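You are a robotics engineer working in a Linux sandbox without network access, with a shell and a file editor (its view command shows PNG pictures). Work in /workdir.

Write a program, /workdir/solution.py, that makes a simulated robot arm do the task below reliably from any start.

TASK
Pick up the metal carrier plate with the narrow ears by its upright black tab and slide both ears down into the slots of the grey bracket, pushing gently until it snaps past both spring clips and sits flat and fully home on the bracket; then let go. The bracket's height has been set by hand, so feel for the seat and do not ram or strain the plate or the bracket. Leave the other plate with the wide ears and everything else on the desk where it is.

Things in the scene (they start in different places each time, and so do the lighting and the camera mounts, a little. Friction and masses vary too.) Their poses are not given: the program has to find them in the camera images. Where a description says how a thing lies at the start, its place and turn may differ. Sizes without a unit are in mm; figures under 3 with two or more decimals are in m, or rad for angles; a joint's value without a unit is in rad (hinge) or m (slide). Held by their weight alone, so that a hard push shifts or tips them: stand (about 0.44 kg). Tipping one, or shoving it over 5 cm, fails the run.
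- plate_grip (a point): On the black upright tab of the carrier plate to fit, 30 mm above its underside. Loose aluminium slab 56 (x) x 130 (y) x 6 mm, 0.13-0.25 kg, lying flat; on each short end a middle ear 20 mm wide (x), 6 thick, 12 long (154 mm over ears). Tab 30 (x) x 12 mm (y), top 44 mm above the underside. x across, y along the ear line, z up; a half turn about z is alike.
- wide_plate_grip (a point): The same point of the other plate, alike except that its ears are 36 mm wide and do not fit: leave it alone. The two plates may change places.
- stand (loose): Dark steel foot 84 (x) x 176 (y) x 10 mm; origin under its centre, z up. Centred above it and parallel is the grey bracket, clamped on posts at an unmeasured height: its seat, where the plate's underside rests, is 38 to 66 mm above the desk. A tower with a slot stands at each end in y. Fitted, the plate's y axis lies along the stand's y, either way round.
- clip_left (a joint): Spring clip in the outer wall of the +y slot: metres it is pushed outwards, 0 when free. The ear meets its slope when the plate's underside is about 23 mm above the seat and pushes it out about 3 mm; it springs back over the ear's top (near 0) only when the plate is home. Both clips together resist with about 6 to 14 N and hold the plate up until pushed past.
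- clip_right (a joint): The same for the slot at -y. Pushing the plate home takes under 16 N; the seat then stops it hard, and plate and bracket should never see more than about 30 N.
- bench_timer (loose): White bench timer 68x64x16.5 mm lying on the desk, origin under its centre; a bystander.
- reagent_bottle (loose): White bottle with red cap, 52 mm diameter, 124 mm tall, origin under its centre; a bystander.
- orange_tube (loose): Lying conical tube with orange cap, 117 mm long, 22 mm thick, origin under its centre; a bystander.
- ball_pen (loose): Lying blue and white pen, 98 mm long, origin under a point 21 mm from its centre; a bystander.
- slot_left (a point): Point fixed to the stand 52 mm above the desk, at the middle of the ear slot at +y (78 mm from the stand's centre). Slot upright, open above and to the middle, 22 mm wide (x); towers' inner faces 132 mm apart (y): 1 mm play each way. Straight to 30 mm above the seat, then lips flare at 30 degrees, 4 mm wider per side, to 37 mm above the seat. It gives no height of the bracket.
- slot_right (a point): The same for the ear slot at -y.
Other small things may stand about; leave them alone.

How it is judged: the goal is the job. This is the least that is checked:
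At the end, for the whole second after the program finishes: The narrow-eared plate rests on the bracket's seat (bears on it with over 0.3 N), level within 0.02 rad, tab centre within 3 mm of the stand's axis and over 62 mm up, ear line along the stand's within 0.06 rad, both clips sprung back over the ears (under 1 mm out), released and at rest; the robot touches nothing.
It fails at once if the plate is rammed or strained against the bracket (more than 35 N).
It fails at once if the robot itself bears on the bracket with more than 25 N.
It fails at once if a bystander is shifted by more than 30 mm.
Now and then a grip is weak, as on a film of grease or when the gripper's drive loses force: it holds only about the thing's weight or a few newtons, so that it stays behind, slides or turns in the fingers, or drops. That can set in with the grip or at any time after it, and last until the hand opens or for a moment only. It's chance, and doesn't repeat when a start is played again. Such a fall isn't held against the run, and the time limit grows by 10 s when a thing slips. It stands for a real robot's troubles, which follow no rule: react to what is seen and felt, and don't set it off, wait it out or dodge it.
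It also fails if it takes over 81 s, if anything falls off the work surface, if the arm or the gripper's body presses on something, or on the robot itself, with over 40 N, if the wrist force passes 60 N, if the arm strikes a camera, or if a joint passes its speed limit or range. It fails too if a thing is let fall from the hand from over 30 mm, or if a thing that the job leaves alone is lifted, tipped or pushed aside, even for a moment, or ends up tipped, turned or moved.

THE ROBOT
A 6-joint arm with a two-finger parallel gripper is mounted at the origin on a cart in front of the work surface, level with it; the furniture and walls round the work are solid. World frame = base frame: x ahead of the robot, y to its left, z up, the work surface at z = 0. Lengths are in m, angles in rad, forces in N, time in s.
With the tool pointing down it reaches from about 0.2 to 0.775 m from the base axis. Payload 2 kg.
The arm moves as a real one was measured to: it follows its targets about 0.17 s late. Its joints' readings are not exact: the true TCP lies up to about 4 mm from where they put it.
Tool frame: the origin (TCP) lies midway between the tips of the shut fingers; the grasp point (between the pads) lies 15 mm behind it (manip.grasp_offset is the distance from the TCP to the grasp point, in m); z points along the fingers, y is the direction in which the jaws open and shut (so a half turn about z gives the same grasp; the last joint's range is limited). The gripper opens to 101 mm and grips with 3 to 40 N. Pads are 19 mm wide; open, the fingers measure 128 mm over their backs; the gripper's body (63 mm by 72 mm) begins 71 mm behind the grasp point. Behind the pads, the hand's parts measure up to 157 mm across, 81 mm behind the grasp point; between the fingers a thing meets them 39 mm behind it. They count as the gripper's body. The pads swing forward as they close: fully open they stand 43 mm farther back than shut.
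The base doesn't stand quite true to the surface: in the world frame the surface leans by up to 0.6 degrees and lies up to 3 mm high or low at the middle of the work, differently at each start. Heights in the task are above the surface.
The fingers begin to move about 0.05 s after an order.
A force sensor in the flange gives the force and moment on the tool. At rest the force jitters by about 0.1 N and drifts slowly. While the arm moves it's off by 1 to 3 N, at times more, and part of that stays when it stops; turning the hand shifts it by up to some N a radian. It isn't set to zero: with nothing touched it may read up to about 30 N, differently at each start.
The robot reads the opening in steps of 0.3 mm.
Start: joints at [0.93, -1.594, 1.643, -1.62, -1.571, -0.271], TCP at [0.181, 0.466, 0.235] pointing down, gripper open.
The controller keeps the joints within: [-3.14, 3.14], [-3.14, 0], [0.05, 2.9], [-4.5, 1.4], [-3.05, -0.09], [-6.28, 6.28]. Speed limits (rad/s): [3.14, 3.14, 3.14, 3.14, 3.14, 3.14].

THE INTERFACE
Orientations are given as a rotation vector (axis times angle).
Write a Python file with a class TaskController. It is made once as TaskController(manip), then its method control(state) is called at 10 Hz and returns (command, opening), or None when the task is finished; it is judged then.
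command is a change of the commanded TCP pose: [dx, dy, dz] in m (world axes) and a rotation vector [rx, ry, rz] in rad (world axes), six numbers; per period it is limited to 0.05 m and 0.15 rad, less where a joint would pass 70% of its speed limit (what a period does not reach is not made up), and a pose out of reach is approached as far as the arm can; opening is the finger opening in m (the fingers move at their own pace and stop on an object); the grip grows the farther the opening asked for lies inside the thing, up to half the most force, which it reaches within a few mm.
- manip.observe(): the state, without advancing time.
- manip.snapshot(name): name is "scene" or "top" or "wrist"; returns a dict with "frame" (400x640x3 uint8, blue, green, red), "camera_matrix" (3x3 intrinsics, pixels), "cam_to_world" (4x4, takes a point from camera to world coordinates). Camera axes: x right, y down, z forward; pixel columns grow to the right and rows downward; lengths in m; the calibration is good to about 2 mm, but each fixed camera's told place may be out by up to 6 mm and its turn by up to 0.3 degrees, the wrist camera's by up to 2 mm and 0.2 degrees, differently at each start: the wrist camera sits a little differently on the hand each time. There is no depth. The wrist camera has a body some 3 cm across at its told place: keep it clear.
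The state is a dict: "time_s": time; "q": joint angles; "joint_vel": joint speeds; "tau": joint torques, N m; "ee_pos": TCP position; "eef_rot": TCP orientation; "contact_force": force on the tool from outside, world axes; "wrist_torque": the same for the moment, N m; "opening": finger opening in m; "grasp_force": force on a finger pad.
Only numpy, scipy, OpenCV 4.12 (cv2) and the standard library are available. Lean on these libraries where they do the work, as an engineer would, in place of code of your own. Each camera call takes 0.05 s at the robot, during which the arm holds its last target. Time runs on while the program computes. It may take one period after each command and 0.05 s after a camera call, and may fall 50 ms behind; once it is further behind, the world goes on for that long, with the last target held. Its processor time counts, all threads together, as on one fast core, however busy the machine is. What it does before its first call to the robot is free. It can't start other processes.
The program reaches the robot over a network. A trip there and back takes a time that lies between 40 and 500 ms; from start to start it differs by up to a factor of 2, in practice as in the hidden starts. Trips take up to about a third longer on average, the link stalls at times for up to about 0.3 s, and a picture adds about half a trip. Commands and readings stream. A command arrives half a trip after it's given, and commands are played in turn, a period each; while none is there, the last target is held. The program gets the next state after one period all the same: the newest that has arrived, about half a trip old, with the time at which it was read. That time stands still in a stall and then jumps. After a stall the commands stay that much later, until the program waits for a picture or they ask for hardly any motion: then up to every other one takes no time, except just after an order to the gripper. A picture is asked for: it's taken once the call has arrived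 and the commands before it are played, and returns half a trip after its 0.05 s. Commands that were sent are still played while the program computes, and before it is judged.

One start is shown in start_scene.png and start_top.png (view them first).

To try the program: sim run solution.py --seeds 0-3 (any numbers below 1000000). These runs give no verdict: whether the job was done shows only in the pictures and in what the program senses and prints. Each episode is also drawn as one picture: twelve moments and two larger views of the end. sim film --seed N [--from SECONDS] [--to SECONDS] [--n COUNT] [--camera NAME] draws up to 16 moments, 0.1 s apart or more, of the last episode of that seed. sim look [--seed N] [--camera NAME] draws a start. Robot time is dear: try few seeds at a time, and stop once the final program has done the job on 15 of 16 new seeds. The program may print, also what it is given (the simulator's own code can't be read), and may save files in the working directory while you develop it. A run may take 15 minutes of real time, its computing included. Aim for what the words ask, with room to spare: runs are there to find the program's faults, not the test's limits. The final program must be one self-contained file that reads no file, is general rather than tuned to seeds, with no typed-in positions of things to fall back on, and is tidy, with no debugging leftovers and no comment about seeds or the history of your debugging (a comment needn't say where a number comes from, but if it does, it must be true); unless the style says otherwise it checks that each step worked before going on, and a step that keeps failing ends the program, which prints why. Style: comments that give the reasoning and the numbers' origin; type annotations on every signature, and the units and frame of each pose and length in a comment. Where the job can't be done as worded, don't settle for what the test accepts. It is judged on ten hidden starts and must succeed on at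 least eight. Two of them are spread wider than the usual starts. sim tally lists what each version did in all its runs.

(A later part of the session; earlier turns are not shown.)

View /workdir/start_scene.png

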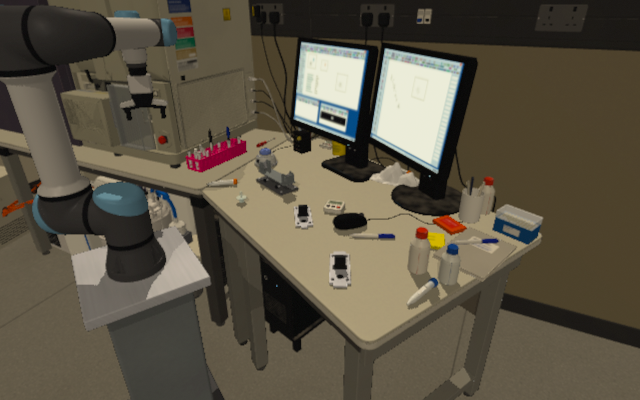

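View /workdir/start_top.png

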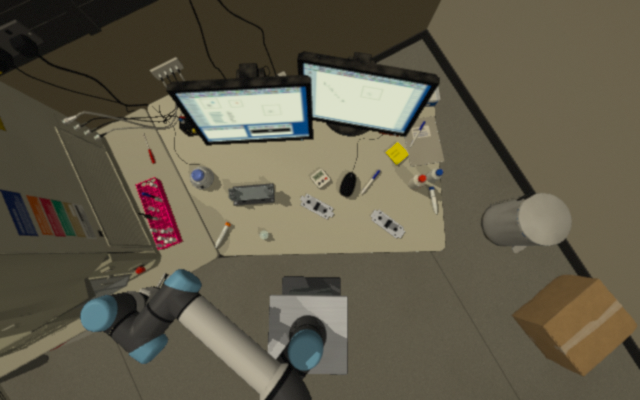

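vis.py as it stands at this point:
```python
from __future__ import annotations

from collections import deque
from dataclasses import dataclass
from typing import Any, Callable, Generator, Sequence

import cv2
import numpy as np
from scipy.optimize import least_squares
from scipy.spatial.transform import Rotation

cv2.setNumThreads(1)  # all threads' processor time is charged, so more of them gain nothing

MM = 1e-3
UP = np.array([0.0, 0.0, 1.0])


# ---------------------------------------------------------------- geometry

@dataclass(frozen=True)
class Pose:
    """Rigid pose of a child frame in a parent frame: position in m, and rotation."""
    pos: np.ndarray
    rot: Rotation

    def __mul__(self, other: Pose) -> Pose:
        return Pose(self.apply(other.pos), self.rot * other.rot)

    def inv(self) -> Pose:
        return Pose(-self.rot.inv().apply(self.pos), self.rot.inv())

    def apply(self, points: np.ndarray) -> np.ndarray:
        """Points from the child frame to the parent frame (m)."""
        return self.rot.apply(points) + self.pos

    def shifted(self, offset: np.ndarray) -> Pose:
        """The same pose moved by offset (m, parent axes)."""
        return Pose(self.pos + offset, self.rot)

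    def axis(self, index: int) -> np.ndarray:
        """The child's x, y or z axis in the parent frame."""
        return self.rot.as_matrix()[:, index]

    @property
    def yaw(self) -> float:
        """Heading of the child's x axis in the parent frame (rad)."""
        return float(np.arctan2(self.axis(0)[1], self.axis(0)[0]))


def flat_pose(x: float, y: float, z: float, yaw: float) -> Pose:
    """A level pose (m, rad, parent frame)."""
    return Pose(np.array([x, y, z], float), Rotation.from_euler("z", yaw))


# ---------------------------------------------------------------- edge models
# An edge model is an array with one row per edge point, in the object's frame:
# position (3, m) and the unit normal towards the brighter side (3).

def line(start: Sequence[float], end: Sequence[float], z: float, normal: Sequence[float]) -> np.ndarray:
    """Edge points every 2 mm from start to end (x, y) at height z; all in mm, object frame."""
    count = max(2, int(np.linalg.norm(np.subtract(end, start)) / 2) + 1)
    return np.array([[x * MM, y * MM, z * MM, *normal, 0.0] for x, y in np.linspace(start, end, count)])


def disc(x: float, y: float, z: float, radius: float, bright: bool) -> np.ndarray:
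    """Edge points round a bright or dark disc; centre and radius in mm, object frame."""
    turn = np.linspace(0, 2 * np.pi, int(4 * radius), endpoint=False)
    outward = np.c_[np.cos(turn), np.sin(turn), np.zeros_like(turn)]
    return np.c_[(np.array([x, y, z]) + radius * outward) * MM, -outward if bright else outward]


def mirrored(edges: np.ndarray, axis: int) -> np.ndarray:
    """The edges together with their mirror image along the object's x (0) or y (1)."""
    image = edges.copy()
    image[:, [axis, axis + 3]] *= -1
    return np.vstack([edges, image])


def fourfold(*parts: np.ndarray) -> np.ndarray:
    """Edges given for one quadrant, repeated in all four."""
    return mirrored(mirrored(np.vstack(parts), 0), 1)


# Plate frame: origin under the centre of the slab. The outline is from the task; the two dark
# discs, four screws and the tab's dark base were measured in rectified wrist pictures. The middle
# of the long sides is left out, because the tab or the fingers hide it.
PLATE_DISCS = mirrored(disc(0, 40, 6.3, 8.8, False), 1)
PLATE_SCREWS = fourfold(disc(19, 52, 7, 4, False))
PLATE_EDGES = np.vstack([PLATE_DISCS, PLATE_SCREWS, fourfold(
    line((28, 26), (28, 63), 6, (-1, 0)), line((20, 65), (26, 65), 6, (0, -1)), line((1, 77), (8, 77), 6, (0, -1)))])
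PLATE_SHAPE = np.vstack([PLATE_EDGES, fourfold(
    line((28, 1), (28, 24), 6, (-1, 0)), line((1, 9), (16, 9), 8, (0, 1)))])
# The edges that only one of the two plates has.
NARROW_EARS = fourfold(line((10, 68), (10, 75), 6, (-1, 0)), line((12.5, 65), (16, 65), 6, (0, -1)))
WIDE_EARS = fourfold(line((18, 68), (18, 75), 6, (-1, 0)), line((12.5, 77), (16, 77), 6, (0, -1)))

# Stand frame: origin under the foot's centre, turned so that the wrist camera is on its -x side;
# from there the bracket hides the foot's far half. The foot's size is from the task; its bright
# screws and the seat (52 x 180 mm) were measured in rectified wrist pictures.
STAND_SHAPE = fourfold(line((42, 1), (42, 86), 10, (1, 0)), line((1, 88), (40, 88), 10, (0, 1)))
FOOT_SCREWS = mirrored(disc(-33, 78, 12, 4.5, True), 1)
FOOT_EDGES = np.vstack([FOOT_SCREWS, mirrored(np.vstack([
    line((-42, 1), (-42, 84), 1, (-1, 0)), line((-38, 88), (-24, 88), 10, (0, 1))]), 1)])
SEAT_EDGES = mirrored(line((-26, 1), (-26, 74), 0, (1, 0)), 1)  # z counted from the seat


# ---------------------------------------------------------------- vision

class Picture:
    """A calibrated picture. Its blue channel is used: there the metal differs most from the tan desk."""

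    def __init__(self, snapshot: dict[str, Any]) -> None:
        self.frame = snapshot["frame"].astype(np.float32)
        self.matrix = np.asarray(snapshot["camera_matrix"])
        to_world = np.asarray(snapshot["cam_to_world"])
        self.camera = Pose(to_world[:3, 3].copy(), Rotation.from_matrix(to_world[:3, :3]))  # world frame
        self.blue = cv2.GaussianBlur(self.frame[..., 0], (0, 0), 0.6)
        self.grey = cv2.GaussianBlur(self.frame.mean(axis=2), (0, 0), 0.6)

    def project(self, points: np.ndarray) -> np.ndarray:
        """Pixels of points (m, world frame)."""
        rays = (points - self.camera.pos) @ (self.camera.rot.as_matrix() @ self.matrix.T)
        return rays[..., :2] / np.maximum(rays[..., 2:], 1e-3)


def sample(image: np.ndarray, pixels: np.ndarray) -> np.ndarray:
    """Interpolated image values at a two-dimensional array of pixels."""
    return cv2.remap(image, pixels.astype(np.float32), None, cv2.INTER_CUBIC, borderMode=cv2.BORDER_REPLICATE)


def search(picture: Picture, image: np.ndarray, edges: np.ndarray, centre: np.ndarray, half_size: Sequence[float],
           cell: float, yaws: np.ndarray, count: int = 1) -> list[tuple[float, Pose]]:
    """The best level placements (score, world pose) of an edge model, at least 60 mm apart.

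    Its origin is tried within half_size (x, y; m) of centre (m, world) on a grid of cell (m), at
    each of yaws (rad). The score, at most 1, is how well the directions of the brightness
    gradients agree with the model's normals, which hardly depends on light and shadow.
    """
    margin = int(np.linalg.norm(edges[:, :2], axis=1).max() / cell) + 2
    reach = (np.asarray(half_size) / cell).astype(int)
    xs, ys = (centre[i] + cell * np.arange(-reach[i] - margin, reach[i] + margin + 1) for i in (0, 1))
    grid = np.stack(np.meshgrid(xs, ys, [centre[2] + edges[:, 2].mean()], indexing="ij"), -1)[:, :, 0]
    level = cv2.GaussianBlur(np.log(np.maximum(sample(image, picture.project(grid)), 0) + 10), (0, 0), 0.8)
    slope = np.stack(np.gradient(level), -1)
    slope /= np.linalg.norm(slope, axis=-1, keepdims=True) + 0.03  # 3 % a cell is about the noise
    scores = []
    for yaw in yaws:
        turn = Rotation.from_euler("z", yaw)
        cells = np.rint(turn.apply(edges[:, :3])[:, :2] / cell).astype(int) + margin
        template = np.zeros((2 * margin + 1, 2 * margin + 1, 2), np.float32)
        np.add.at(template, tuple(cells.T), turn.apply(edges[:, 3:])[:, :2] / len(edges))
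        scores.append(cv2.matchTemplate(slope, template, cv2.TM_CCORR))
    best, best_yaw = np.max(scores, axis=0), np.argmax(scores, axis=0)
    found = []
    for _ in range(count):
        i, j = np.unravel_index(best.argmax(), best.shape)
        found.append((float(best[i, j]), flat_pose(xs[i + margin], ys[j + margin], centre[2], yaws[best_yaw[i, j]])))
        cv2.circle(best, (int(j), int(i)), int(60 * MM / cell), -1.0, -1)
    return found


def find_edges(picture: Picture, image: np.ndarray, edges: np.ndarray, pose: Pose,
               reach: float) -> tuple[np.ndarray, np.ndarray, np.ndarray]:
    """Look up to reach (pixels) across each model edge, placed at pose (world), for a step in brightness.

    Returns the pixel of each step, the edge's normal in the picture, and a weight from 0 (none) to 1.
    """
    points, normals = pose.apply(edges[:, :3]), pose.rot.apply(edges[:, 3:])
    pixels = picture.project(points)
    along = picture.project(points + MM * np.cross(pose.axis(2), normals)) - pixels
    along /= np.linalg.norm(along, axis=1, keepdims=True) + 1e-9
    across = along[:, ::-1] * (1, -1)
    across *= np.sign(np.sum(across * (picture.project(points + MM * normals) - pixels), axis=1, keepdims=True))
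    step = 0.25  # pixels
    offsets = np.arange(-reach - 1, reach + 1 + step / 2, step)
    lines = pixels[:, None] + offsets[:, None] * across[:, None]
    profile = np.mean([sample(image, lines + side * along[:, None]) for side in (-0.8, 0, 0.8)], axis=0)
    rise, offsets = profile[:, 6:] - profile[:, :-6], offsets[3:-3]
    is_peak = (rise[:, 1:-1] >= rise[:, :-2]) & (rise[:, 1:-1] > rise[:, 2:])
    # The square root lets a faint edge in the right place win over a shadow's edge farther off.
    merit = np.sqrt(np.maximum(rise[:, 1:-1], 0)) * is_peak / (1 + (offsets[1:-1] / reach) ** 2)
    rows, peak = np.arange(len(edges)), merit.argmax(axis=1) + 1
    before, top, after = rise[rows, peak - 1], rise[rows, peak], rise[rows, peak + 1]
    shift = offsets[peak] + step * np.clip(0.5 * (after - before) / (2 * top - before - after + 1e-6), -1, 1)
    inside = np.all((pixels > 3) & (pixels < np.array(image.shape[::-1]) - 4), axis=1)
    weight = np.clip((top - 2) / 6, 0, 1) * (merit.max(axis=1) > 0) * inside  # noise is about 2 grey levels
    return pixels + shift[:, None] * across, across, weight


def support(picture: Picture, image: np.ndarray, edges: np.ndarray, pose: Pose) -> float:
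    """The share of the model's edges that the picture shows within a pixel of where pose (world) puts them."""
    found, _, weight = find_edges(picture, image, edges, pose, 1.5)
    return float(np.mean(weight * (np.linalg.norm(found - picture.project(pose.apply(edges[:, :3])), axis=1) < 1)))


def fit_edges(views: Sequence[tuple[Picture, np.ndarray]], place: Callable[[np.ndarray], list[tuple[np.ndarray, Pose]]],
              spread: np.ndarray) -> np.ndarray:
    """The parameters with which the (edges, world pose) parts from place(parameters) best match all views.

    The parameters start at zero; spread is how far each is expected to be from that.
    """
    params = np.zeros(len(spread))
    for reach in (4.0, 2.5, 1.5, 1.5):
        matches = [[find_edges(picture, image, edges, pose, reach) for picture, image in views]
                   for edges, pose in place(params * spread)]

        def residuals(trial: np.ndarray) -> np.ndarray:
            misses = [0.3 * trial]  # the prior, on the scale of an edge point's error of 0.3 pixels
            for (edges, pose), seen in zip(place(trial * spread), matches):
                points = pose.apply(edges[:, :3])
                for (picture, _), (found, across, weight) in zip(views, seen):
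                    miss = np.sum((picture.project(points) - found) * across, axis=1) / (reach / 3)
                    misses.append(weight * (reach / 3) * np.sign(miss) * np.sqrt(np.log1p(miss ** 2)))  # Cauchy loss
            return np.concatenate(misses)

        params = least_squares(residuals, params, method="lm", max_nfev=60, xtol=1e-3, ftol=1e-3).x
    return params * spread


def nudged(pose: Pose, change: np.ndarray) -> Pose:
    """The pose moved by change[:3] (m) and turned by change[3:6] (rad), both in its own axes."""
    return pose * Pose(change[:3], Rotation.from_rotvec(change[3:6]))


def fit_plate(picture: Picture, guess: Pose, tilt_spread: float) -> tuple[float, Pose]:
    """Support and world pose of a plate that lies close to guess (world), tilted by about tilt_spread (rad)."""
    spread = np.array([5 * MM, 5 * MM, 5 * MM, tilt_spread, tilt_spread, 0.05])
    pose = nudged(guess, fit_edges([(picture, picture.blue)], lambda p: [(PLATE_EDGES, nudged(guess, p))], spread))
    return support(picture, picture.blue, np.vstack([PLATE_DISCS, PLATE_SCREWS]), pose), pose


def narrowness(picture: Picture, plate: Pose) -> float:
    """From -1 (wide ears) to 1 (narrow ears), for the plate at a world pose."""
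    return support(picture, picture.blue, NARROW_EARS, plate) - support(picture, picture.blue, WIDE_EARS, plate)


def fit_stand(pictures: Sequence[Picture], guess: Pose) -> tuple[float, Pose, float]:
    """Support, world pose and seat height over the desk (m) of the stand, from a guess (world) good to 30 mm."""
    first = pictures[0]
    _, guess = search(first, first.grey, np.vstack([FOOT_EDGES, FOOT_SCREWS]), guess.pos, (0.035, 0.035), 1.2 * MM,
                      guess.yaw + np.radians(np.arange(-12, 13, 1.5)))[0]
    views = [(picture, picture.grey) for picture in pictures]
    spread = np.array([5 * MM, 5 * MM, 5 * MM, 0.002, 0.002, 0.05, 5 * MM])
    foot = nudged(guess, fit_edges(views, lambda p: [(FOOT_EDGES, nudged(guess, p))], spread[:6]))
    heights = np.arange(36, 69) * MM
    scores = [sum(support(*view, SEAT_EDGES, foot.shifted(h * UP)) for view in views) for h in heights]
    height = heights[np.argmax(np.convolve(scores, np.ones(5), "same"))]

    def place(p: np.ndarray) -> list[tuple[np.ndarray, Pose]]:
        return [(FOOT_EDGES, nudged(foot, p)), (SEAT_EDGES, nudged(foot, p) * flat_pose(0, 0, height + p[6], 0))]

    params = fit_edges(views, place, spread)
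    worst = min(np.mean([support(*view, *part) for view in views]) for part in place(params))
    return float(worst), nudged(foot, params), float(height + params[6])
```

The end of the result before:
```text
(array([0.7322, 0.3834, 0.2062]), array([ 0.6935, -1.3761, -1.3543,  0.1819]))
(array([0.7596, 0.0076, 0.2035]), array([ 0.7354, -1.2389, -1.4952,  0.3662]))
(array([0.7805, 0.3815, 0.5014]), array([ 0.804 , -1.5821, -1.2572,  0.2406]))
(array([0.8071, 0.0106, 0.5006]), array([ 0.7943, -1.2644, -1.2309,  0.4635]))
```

```bash
cd /workdir; python3 - <<'E'
s=open('vis.py').read()
s=s.replace("disc(0, 40, 6.3, 8.8, False)","disc(0, 40, 6.5, 9, False)").replace("disc(19, 52, 7, 4, False)","disc(19, 52, 7.3, 4, False)").replace("disc(-33, 78, 12, 4.5, True)","disc(-32.3, 78, 13, 4.5, True)")
s=s.replace("0.002, 0.002, 0.05, 5 * MM","1e-4, 1e-4, 0.05, 5 * MM")
open('vis.py','w').write(s)
E
cat > exp.py <<'E'

import pickle
np.set_printoptions(precision=2,suppress=True,linewidth=160)
FLIP=Rotation.from_euler('y',np.pi)
def pr(q): return q.pos*1000,np.degrees(q.rot.as_euler('xyz'))
class TaskController:
    def __init__(s,m):
        s.m=m; s.st=m.observe(); s.cmd=s.tcp(); s.o=0.045
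        s.g=s.run(); s.log=[]; s.shots=[]
    def tcp(s): return Pose(np.array(s.st['ee_pos']),Rotation.from_rotvec(s.st['eef_rot']))
    def control(s,st):
        s.st=st; s.log.append((st,s.cmd.pos.copy(),s.cmd.rot.as_rotvec()))
        r=next(s.g,None)
        if r is None: pickle.dump((s.shots,s.log),open('d/e1.pkl','wb'))
        return r
    def go(s,q):
        c=np.r_[q.pos-s.cmd.pos,(q.rot*s.cmd.rot.inv()).as_rotvec()]; s.cmd=q; return c,s.o
    def move(s,q,v=0.25):
        a=s.cmd; d=q.pos-a.pos; w=(q.rot*a.rot.inv()).as_rotvec()
        n=int(max(np.linalg.norm(d)/v,np.linalg.norm(w)/0.9,0.3)*10)+1
        for i in range(1,n+1):
            u=i/n;u=u*u*(3-2*u)
            yield s.go(Pose(a.pos+d*u,Rotation.from_rotvec(w*u)*a.rot))
    def wait(s,n):
        for i in range(n): yield s.go(s.cmd)
    def shot(s,name='wrist',n=4):
        yield from s.wait(n)
        x=s.m.snapshot(name); s.st=x['st']=s.m.observe(); s.shots.append(x)
        return Picture(x)
    def run(s):
        p=yield from s.shot('top',0)
        st=search(p,p.grey,STAND_SHAPE,np.array([.5,0,0]),(.25,.55),.003,np.radians(np.arange(-90,90,5)),1)[0][1]
        pls=search(p,p.blue,PLATE_SHAPE,np.array([.5,0,0]),(.25,.55),.003,np.radians(np.arange(-90,90,6)),2)
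        H=lambda q,x,z: q*Pose(np.array([x,0,z]),FLIP)
        yield from s.move(H(st,.06,.15)); p1=yield from s.shot()
        yield from s.move(H(st,0,.135)); p2=yield from s.shot()
        for v in ([p1],[p2],[p1,p2]):
            sc,S,h=fit_stand(v,st); print('stand',sc,*pr(S),h)
        res=[]
        for _,g in pls:
            yield from s.move(H(flat_pose(*g.pos,0),.04,.15)); p=yield from s.shot()
            sc,g=search(p,p.blue,PLATE_SHAPE,g.pos,(.03,.03),.0012,g.yaw+np.radians(np.arange(-12,13,2)))[0]
            su,g=fit_plate(p,g,1e-4); res.append((narrowness(p,g),g)); print('plate',sc,su,*pr(g),res[-1][0])
        g=max(res,key=lambda r:r[0])[1]
        yield from s.move(H(g,0.015,.15));yield from s.move(H(g,0.015,.06)); p=yield from s.shot()
        su,g=fit_plate(p,g,1e-4);print('plate',su,*pr(g),s.st['time_s'])
        yield from s.move(H(g,0,.05));yield from s.move(H(g,0,.015),.06); yield from s.wait(3)
        s.o=0; yield from s.wait(12)
        nominal=Pose(np.array([0,0,.015]),FLIP).inv()
        def inhand():
            p=yield from s.shot()
            su,g=fit_plate(p,s.tcp()*nominal,.1);print('inhand',su,*pr(nominal.inv()*s.tcp().inv()*g),s.st['time_s'],s.st['opening'],s.st['grasp_force'],s.st['contact_force'])
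            return s.tcp().inv()*g
        yield from inhand()
        yield from s.move(s.cmd.shifted(UP*.02),.06); yield from inhand()
        yield from s.move(s.cmd.shifted(UP*.12));
        yield from s.move(H(S,0,.155)); yield from inhand()
        yield from s.move(H(S,0,h+.015+.05)); G=yield from inhand()
        G=nominal*flat_pose(*(nominal.inv()*G).pos,(nominal.inv()*G).yaw)
        home=S.shifted(UP*h)*G.inv(); print('home',*pr(home))
        yield from s.move(home.shifted(UP*.042)); yield from s.wait(8)
        f0=s.st['contact_force'].copy(); t0=s.st['wrist_torque'].copy()
        while True:
            z=s.cmd.pos[2]-home.pos[2]; f=S.rot.inv().apply(s.st['contact_force']-f0)
            print('%.2f %.2f %.2f'%(s.st['time_s'],z*1000,(s.st['ee_pos'][2]-home.pos[2])*1000),f,S.rot.inv().apply(s.st['wrist_torque']-t0),round(s.st['grasp_force'],1))
            if f[2]>18 or z<-.008: break
            yield s.go(s.cmd.shifted(-UP*(.001 if z>.027 else .0004 if z>.004 else .0001)))
        for i in range(10):
            yield from s.wait(1);print((s.st['ee_pos'][2]-home.pos[2])*1000,s.st['contact_force']-f0)
        yield from inhand()
        yield from s.move(s.cmd.shifted(UP*.0005)); s.o=.04; yield from s.wait(10)
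        yield from inhand()
        yield from s.move(H(S,0,.135)); p=yield from s.shot()
        su,g=fit_plate(p,S.shifted(UP*h),.1); print('final',su,*pr(S.inv()*g))
        yield from s.move(H(S,0.07,.135)); p=yield from s.shot()
        su,g=fit_plate(p,S.shifted(UP*h),.1); print('final',su,*pr(S.inv()*g))
E
cat vis.py exp.py > probe2.py; sim run probe2.py --seeds 1
```

```text
seed 1: ran (41.41 s, 0.8 s of it while the program computed)
  peaks (forces smoothed over 0.04 s; joint_speed as a share of its limit): {'wrist_N': 20.68, 'joint_speed': 0.55}
  printed:
    stand 0.9926470518112183 [559.12 234.87   2.18] [ 0.    0.   20.34] 0.05537262543184081
    stand 0.890357255935669 [559.96 234.55   1.98] [-0.   -0.   20.39] 0.04706927574204388
    stand 0.9500492811203003 [559.48 234.75   3.06] [ 0.    0.   20.36] 0.04762897499685822
    plate 0.74726402759552 1.0 [439.09 -44.39   2.56] [-0.    0.   -6.42] -0.8093889839947224
    plate 0.7409002780914307 0.9779411554336548 [ 465.95 -225.96    2.24] [-0.    0.   27.63] 0.923882941249758
    plate 1.0 [ 466.57 -225.4     3.02] [-0.    0.   27.68] 10.2833
    inhand 0.9485294222831726 [-0.22 -1.18  0.24] [-0.07  1.28  0.  ] 13.4667 0.011466 18.57816070318222 [-1.67  1.92 -1.58]
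    inhand 0.9779411554336548 [-0.32 -1.25  0.33] [0.13 1.37 0.09] 14.5083 0.011466 17.927075922489166 [-1.76  2.39 -6.71]
    inhand 0.9779411554336548 [-0.47 -1.34  0.43] [0.3  1.58 0.18] 17.6333 0.011466 17.927109003067017 [-0.73  1.74 -6.39]
    inhand 0.970588207244873 [-0.3  -1.28  0.35] [0.11 1.44 0.12] 18.7167 0.011466 17.926750481128693 [-0.8   2.01 -6.07]
    home [559.31 236.05  65.35] [ 180.     -0.   -159.76]
    19.92 42.00 41.75 [0. 0. 0.] [0. 0. 0.] 17.9
    20.02 41.00 41.75 [ 0.06  0.25 -0.47] [0.   0.   0.01] 17.9
    20.12 40.00 41.74 [-0.03  0.3  -0.01] [0.01 0.   0.01] 17.9
    20.22 39.00 41.45 [-0.11  0.45 -0.01] [ 0.01 -0.    0.  ] 17.9
    20.32 38.00 40.72 [-0.03  0.3  -0.55] [0. 0. 0.] 17.9
    20.39 37.00 40.04 [0.52 0.23 0.12] [ 0.02 -0.   -0.  ] 17.9
    20.51 36.00 38.92 [ 0.55  0.17 -0.19] [0.02 0.01 0.  ] 17.9
    20.61 35.00 37.92 [-0.08 -0.09 -0.09] [0.01 0.   0.  ] 17.9
    20.72 34.00 36.84 [-0.1  -0.08  0.22] [0.01 0.02 0.  ] 17.9
    20.81 33.00 35.92 [-0.16 -0.19  0.32] [0.02 0.   0.01] 17.9
    20.91 32.00 34.93 [-0.34  0.13 -0.42] [ 0.01  0.01 -0.  ] 17.9
    21.02 31.00 33.85 [ 0.09 -0.01  0.04] [ 0.01  0.01 -0.  ] 17.9
    21.12 30.00 32.85 [ 0.05  0.02 -0.27] [ 0.01  0.   -0.  ] 17.9
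    21.22 29.00 31.85 [ 0.47 -0.08  0.06] [ 0.01  0.   -0.  ] 17.9
    21.32 28.00 30.85 [-0.27  0.3   0.38] [ 0.02  0.   -0.01] 17.9
    21.42 27.00 29.85 [0.33 0.46 0.38] [ 0.01  0.01 -0.01] 17.9
    21.52 26.60 28.85 [-0.04  0.63  0.06] [ 0.02  0.   -0.01] 17.9
    21.62 26.20 27.85 [-0.02  0.6   0.16] [ 0.01  0.   -0.01] 17.9
    21.72 25.80 27.02 [-0.05  0.37 -0.2 ] [ 0.02  0.01 -0.01] 17.9
    21.82 25.40 26.42 [0.43 0.6  0.2 ] [ 0.02  0.01 -0.01] 17.9
    21.91 25.00 26.05 [-0.17  0.31 -0.23] [ 0.    0.   -0.01] 17.9
    22.02 24.60 25.60 [-0.13  0.54 -0.47] [0.01 0.   0.  ] 17.9
    22.12 24.20 25.19 [ 0.19  0.55 -0.26] [0.02 0.   0.  ] 17.9
    22.21 23.80 24.82 [ 0.21  0.31 -0.22] [0.01 0.   0.  ] 17.9
    22.32 23.40 24.39 [ 0.18 -0.08  0.04] [ 0.01  0.01 -0.  ] 17.9
    22.42 23.00 23.99 [-0.    0.55  0.1 ] [ 0.01  0.01 -0.  ] 17.9
    22.51 22.60 23.65 [-0.    0.44  0.12] [0.01 0.02 0.  ] 17.9
    22.62 22.20 23.25 [0.21 0.69 0.3 ] [ 0.02  0.01 -0.01] 17.9
    22.72 21.80 22.86 [-0.06  0.64 -0.04] [ 0.02  0.   -0.  ] 17.9
    22.81 21.40 22.49 [0.6  0.75 0.25] [ 0.07  0.   -0.01] 17.9
    22.92 21.00 22.07 [0.46 1.03 0.36] [ 0.17  0.01 -0.02] 17.9
    22.99 20.60 21.77 [0.34 1.27 0.49] [ 0.24  0.01 -0.01] 18.0
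    23.08 20.20 21.42 [0.5  1.96 0.69] [ 0.3   0.01 -0.01] 18.0
    23.22 19.80 20.93 [0.57 1.03 1.17] [ 0.29  0.02 -0.01] 18.1
    23.31 19.40 20.61 [0.14 0.72 1.44] [ 0.23  0.01 -0.  ] 18.1
    23.42 19.00 20.19 [0.38 0.78 1.83] [ 0.14  0.01 -0.01] 18.1
    23.52 18.60 19.82 [0.6  0.61 1.6 ] [ 0.12  0.01 -0.01] 18.2
    23.58 18.20 19.55 [0.12 1.31 1.63] [ 0.11  0.01 -0.01] 18.2
    23.72 17.80 19.03 [0.16 0.6  1.55] [0.1  0.01 0.  ] 18.2
    23.82 17.40 18.63 [0.11 0.61 2.12] [ 0.11  0.01 -0.  ] 18.2
    23.91 17.00 18.27 [0.34 0.66 1.66] [ 0.11 -0.    0.  ] 18.2
    24.00 16.60 17.91 [0.55 1.2  1.9 ] [ 0.11 -0.    0.  ] 18.2
    24.11 16.20 17.48 [0.15 0.75 1.5 ] [0.1 0.  0. ] 18.2
    24.22 15.80 17.06 [0.16 1.17 1.93] [ 0.1   0.01 -0.01] 18.2
    24.31 15.40 16.69 [0.05 0.76 2.04] [ 0.1   0.01 -0.  ] 18.2
    24.42 15.00 16.27 [0.13 1.05 2.02] [ 0.11  0.01 -0.01] 18.2
    24.52 14.60 15.88 [0.32 1.19 1.72] [ 0.11  0.   -0.  ] 18.2
    24.62 14.20 15.48 [0.24 0.77 1.94] [0.11 0.01 0.  ] 18.3
    24.72 13.80 15.08 [0.43 1.3  2.27] [ 0.12  0.   -0.  ] 18.3
    24.82 13.40 14.68 [0.11 0.87 2.35] [ 0.1   0.01 -0.  ] 18.3
    24.92 13.00 14.29 [0.24 0.9  2.46] [ 0.11  0.   -0.  ] 18.3
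    25.02 12.60 13.90 [0.38 0.4  2.38] [ 0.1   0.01 -0.  ] 18.3
    25.11 12.20 13.54 [0.63 0.64 2.54] [ 0.12  0.01 -0.01] 18.3
    25.22 11.80 13.11 [0.55 1.07 2.59] [ 0.11  0.01 -0.  ] 18.3
    25.32 11.40 12.72 [0.69 0.8  2.84] [ 0.12  0.01 -0.01] 18.3
    25.42 11.00 12.32 [-0.21  1.04  2.66] [ 0.12  0.01 -0.  ] 18.3
    25.52 10.60 11.93 [0.11 0.96 2.53] [ 0.11  0.01 -0.01] 18.3
    25.62 10.20 11.53 [0.43 0.92 2.46] [ 0.12  0.01 -0.  ] 18.3
    25.72 9.80 11.14 [0.56 1.07 2.49] [ 0.12  0.01 -0.  ] 18.3
    25.80 9.40 10.81 [0.49 0.82 2.88] [ 0.11  0.01 -0.01] 18.3
    25.92 9.00 10.35 [0.43 0.87 2.67] [ 0.13  0.01 -0.01] 18.3
    26.01 8.60 9.99 [0.51 0.86 2.71] [0.11 0.01 0.  ] 18.3
    26.11 8.20 9.53 [0.3  0.51 1.24] [ 0.15 -0.05 -0.  ] 18.2
    26.22 7.80 9.12 [0.1  0.78 3.03] [0.12 0.07 0.  ] 18.4
    26.32 7.40 8.82 [0.13 0.56 4.29] [0.13 0.12 0.  ] 18.5
    26.42 7.00 8.51 [-0.4   0.6   4.62] [0.13 0.09 0.  ] 18.7
    26.52 6.60 8.11 [0.56 0.57 3.74] [ 0.15 -0.02  0.01] 18.5
    26.62 6.20 7.60 [0.7  0.41 2.1 ] [ 0.1  -0.08  0.  ] 18.3
    26.72 5.80 7.07 [0.42 0.74 1.38] [ 0.1  -0.06  0.  ] 18.2
    26.80 5.40 6.70 [-0.19  0.22  1.81] [ 0.1  -0.03  0.01] 18.2
    26.80 5.00 6.70 [-0.19  0.22  1.81] [ 0.1  -0.03  0.01] 18.2
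    27.02 4.60 5.81 [0.17 0.8  1.35] [ 0.1  -0.    0.01] 18.2
    27.11 4.20 5.49 [-0.06  0.24  1.45] [0.11 0.01 0.  ] 18.2
    27.22 3.80 5.12 [0.24 0.04 1.21] [0.1 0.  0. ] 18.2
    27.31 3.70 4.77 [0.06 0.22 0.91] [0.1  0.   0.01] 18.2
    27.42 3.60 4.34 [0.24 0.56 1.03] [ 0.11 -0.01 -0.  ] 18.2
    27.51 3.50 3.99 [0.37 0.4  1.35] [ 0.1  -0.01  0.  ] 18.2
    27.62 3.40 3.72 [0.05 0.53 1.35] [ 0.11  0.01 -0.  ] 18.2
    27.70 3.30 3.60 [0.15 0.49 1.19] [ 0.11  0.01 -0.01] 18.2
    27.79 3.20 3.49 [0.36 0.69 1.58] [ 0.11  0.01 -0.  ] 18.2
    27.91 3.10 3.37 [0.15 0.85 1.32] [ 0.11  0.01 -0.01] 18.2
    28.02 3.00 3.26 [0.28 0.87 1.22] [ 0.11  0.01 -0.  ] 18.2
    28.12 2.90 3.16 [0.27 0.67 1.73] [0.1  0.01 0.  ] 18.2
    28.22 2.80 3.06 [0.45 1.08 1.23] [ 0.1   0.   -0.01] 18.2
    28.32 2.70 2.95 [0.51 0.36 1.35] [0.1  0.01 0.  ] 18.2
    28.41 2.60 2.87 [0.65 0.42 1.31] [0.11 0.   0.  ] 18.2
    28.51 2.50 2.77 [0.31 0.24 1.57] [0.11 0.   0.  ] 18.2
    28.61 2.40 2.67 [0.39 0.08 1.59] [0.1  0.   0.01] 18.2
    28.72 2.30 2.56 [0.28 0.31 1.4 ] [ 0.1  -0.01 -0.  ] 18.2
    28.81 2.20 2.46 [ 0.36 -0.05  1.19] [ 0.11 -0.01  0.  ] 18.1
    28.92 2.10 2.35 [0.45 0.39 0.76] [ 0.1  -0.02  0.  ] 18.1
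    29.01 2.00 2.24 [0.65 0.82 1.02] [ 0.11 -0.03 -0.  ] 18.1
    29.10 1.90 2.14 [0.55 0.8  0.36] [ 0.1  -0.04 -0.  ] 18.1
    29.22 1.80 2.00 [0.64 0.66 0.53] [ 0.11 -0.05 -0.  ] 18.0
    29.31 1.70 1.89 [0.43 0.5  0.47] [ 0.1  -0.05 -0.01] 18.0
    29.42 1.60 1.75 [ 0.52  0.87 -0.14] [ 0.1  -0.06 -0.01] 18.0
    29.50 1.50 1.64 [ 0.57  0.66 -0.2 ] [ 0.09 -0.07 -0.  ] 17.9
    29.61 1.40 1.51 [ 0.71  0.49 -0.24] [ 0.1  -0.08 -0.01] 17.9
    29.72 1.30 1.36 [ 0.7   0.5  -0.82] [ 0.08 -0.06 -0.  ] 17.8
    29.82 1.20 1.23 [ 0.35  0.4  -1.62] [ 0.05 -0.06 -0.01] 17.8
    29.92 1.10 1.10 [ 0.54  0.03 -1.34] [ 0.05 -0.07 -0.  ] 17.7
    30.02 1.00 0.96 [ 0.18  0.28 -2.49] [ 0.03 -0.07 -0.01] 17.6
    30.11 0.90 0.83 [-0.08  0.19 -1.94] [ 0.02 -0.05  0.  ] 17.6
    30.21 0.80 0.70 [ 0.43  0.41 -3.06] [ 0.01 -0.07 -0.  ] 17.6
    30.31 0.70 0.55 [-0.    0.34 -3.01] [-0.01 -0.06 -0.01] 17.5
    30.41 0.60 0.42 [ 0.43  0.61 -3.26] [ 0.02 -0.05 -0.01] 17.6
    30.51 0.50 0.30 [ 0.78  0.46 -3.73] [ 0.04 -0.04 -0.  ] 17.6
    30.62 0.40 0.16 [ 0.59  0.53 -3.68] [ 0.03 -0.06 -0.01] 17.6
    30.68 0.30 0.08 [ 0.97  0.99 -4.25] [ 0.04 -0.07  0.  ] 17.6
    30.82 0.20 -0.08 [ 0.67  0.39 -4.44] [-0.04 -0.07  0.  ] 17.6
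    30.92 0.10 -0.20 [ 0.79 -0.07 -4.44] [-0.07 -0.06  0.  ] 17.7
    31.02 0.00 -0.33 [ 0.37  0.16 -4.63] [-0.06 -0.01 -0.02] 17.7
    31.12 -0.10 -0.44 [ 0.2   0.02 -4.62] [-0.03  0.01 -0.  ] 17.7
    31.22 -0.20 -0.51 [ 0.31  0.39 -3.81] [ 0.01  0.06 -0.  ] 17.8
    31.32 -0.30 -0.60 [-0.12  0.59 -4.03] [ 0.03  0.07 -0.  ] 17.8
    31.42 -0.40 -0.68 [ 0.36  0.43 -3.54] [0.07 0.09 0.  ] 17.9
    31.51 -0.50 -0.75 [-0.42  0.62 -3.08] [ 0.11  0.13 -0.  ] 17.9
    31.62 -0.60 -0.80 [-0.68  0.99 -2.39] [ 0.14  0.25 -0.01] 18.1
    31.70 -0.70 -0.83 [-1.1   0.79 -1.45] [ 0.17  0.27 -0.02] 18.2
    31.81 -0.80 -0.87 [-0.75  1.1  -1.4 ] [ 0.19  0.25 -0.01] 18.3
    31.91 -0.90 -0.90 [-0.48  1.54 -0.5 ] [ 0.22  0.22 -0.03] 18.4
    32.01 -1.00 -0.94 [-0.87  1.25  0.22] [ 0.25  0.22 -0.03] 18.4
    32.12 -1.10 -0.98 [-0.7   1.47  0.43] [ 0.28  0.21 -0.03] 18.5
    32.22 -1.20 -1.03 [-1.07  1.57  1.56] [ 0.31  0.23 -0.03] 18.6
    32.32 -1.30 -1.07 [-1.53  1.45  2.32] [ 0.33  0.25 -0.03] 18.7
    32.41 -1.40 -1.10 [-1.11  2.05  2.86] [ 0.35  0.27 -0.02] 18.9
    32.52 -1.50 -1.12 [-1.53  2.    3.72] [ 0.36  0.32 -0.02] 19.0
    32.62 -1.60 -1.15 [-1.68  2.03  4.33] [ 0.38  0.33 -0.01] 19.1
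    32.72 -1.70 -1.18 [-1.68  2.15  5.57] [ 0.39  0.38 -0.01] 19.2
    32.81 -1.80 -1.20 [-1.51  2.04  6.19] [ 0.41  0.4  -0.02] 19.3
    32.92 -1.90 -1.22 [-1.89  1.72  7.11] [ 0.42  0.46 -0.01] 19.5
    33.01 -2.00 -1.24 [-2.1   2.18  7.98] [ 0.44  0.51 -0.01] 19.6
    33.12 -2.10 -1.26 [-2.56  2.25  8.97] [ 0.46  0.58 -0.01] 19.7
    33.22 -2.20 -1.28 [-2.6   2.23 10.17] [ 0.48  0.65 -0.01] 19.9
    33.30 -2.30 -1.29 [-2.57  2.25 11.08] [0.5  0.71 0.  ] 20.0
    33.42 -2.40 -1.31 [-3.1   2.13 11.95] [ 0.52  0.78 -0.01] 20.2
    33.52 -2.50 -1.33 [-3.19  2.22 12.95] [ 0.54  0.86 -0.01] 20.4
    33.62 -2.60 -1.34 [-3.56  2.22 14.11] [ 0.57  0.92 -0.  ] 20.5
    33.72 -2.70 -1.36 [-3.34  2.11 15.04] [ 0.58  1.   -0.01] 20.7
    33.82 -2.80 -1.37 [-3.7   2.47 15.97] [ 0.6   1.07 -0.  ] 20.8
    33.92 -2.90 -1.39 [-4.24  2.59 17.12] [ 0.62  1.14 -0.  ] 21.0
    34.00 -3.00 -1.39 [-4.1   2.33 17.98] [ 0.63  1.2  -0.01] 21.1
    34.12 -3.10 -1.41 [-4.63  2.86 19.07] [ 0.66  1.29 -0.01] 21.3
    -1.4290347375884027 [-5.4   0.56 19.86]
    -1.4440771054260448 [-5.38  0.66 21.02]
    -1.4520128884090848 [-6.08  0.85 21.94]
    -1.4574882769202575 [-5.37  0.52 22.11]
    -1.4576605172387653 [-6.    0.56 22.58]
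    -1.4619105640692602 [-6.27  0.16 22.51]
    -1.4619105640692602 [-5.83  0.38 22.16]
    -1.4619105640692602 [-6.    0.39 22.52]
    -1.46191191803402 [-5.74  0.15 22.52]
    -1.4619105640692602 [-6.12  0.57 22.42]
    inhand 0.9558823704719543 [-0.32 -1.26  0.38] [-0.15  1.42 -0.01] 35.825 0.011466 21.812328100204468 [-6.98  2.23 16.66]
    inhand 0.8561041355133057 [ 0.84 -1.05  1.75] [-0.46  0.28 -0.11] 37.9 0.039858000000000005 0.0 [-1.13  1.76 -4.19]
    final 1.0 [ 0.53 -0.2  46.33] [-0.29  1.74 -0.09]
    final 0.9779411554336548 [ 0.81  0.57 46.02] [-0.51 -0.44 -0.07]
seed 1 drawn, picture: /workdir/pics/film_3_1.png
1 run
```

View /workdir/pics/film_3_1.png

```bash
cd /workdir; python3 -c "
import cv2,numpy as np,pickle
sh,_=pickle.load(open('d/e1.pkl','rb'));print(len(sh))
def z(i,x=140,y=40,w=360,h=220,k=2.5): 
    a=sh[i]['frame'][y:y+h,x:x+w]
    return cv2.resize(np.clip(a*1.7,0,255).astype('u1'),None,fx=k,fy=k,interpolation=cv2.INTER_CUBIC)
c=[z(i) for i in range(6,14)]
cv2.imwrite('m.png',np.vstack([np.hstack(c[i:i+2]) for i in (0,2,4,6)]))
"
```

View /workdir/m.png

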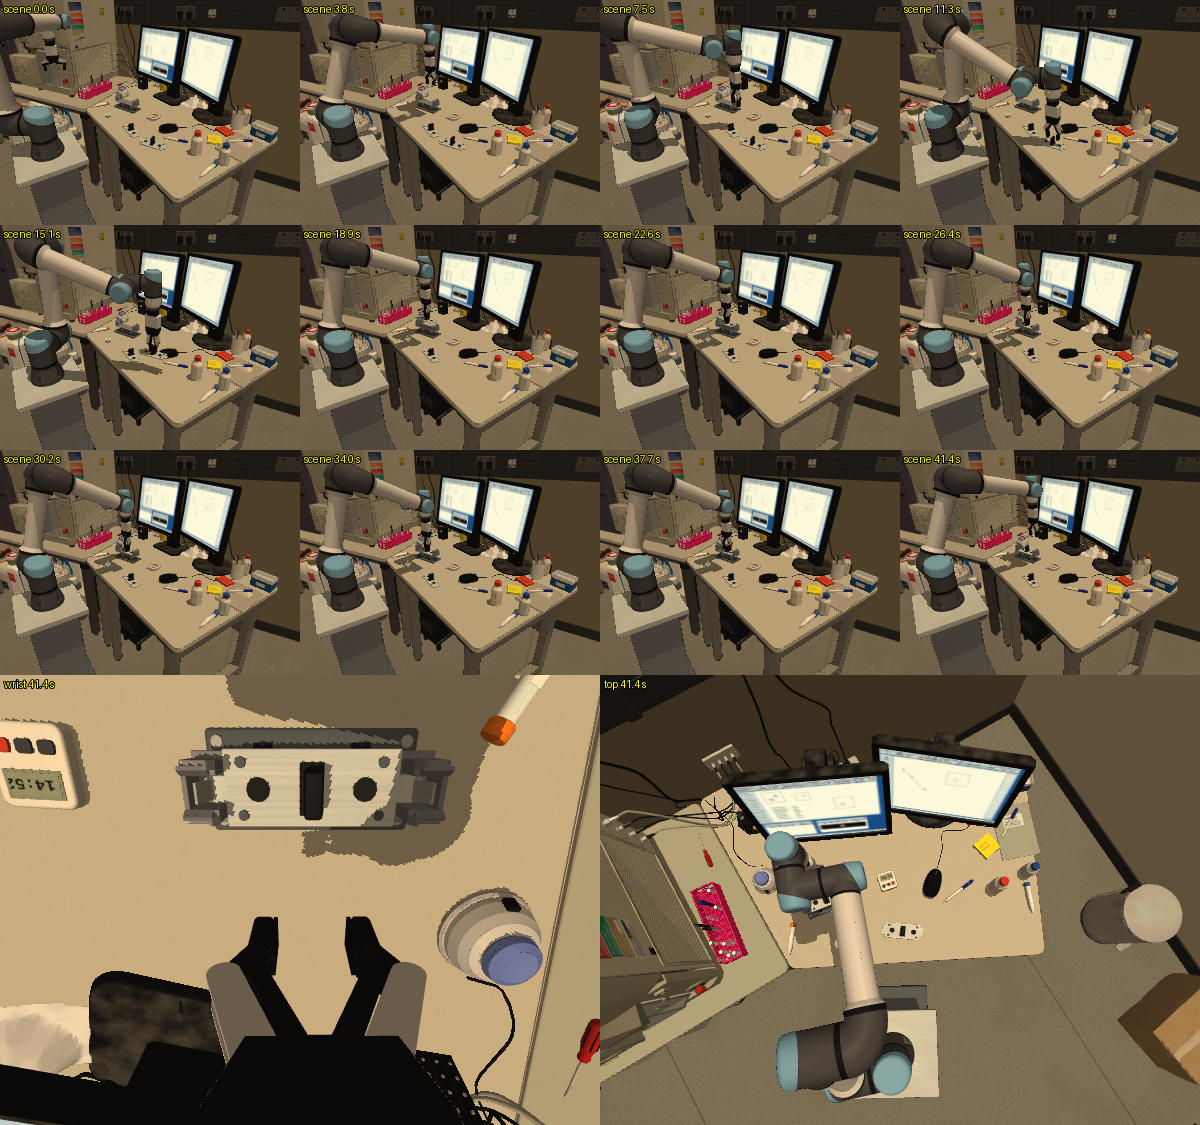

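```text
14
```

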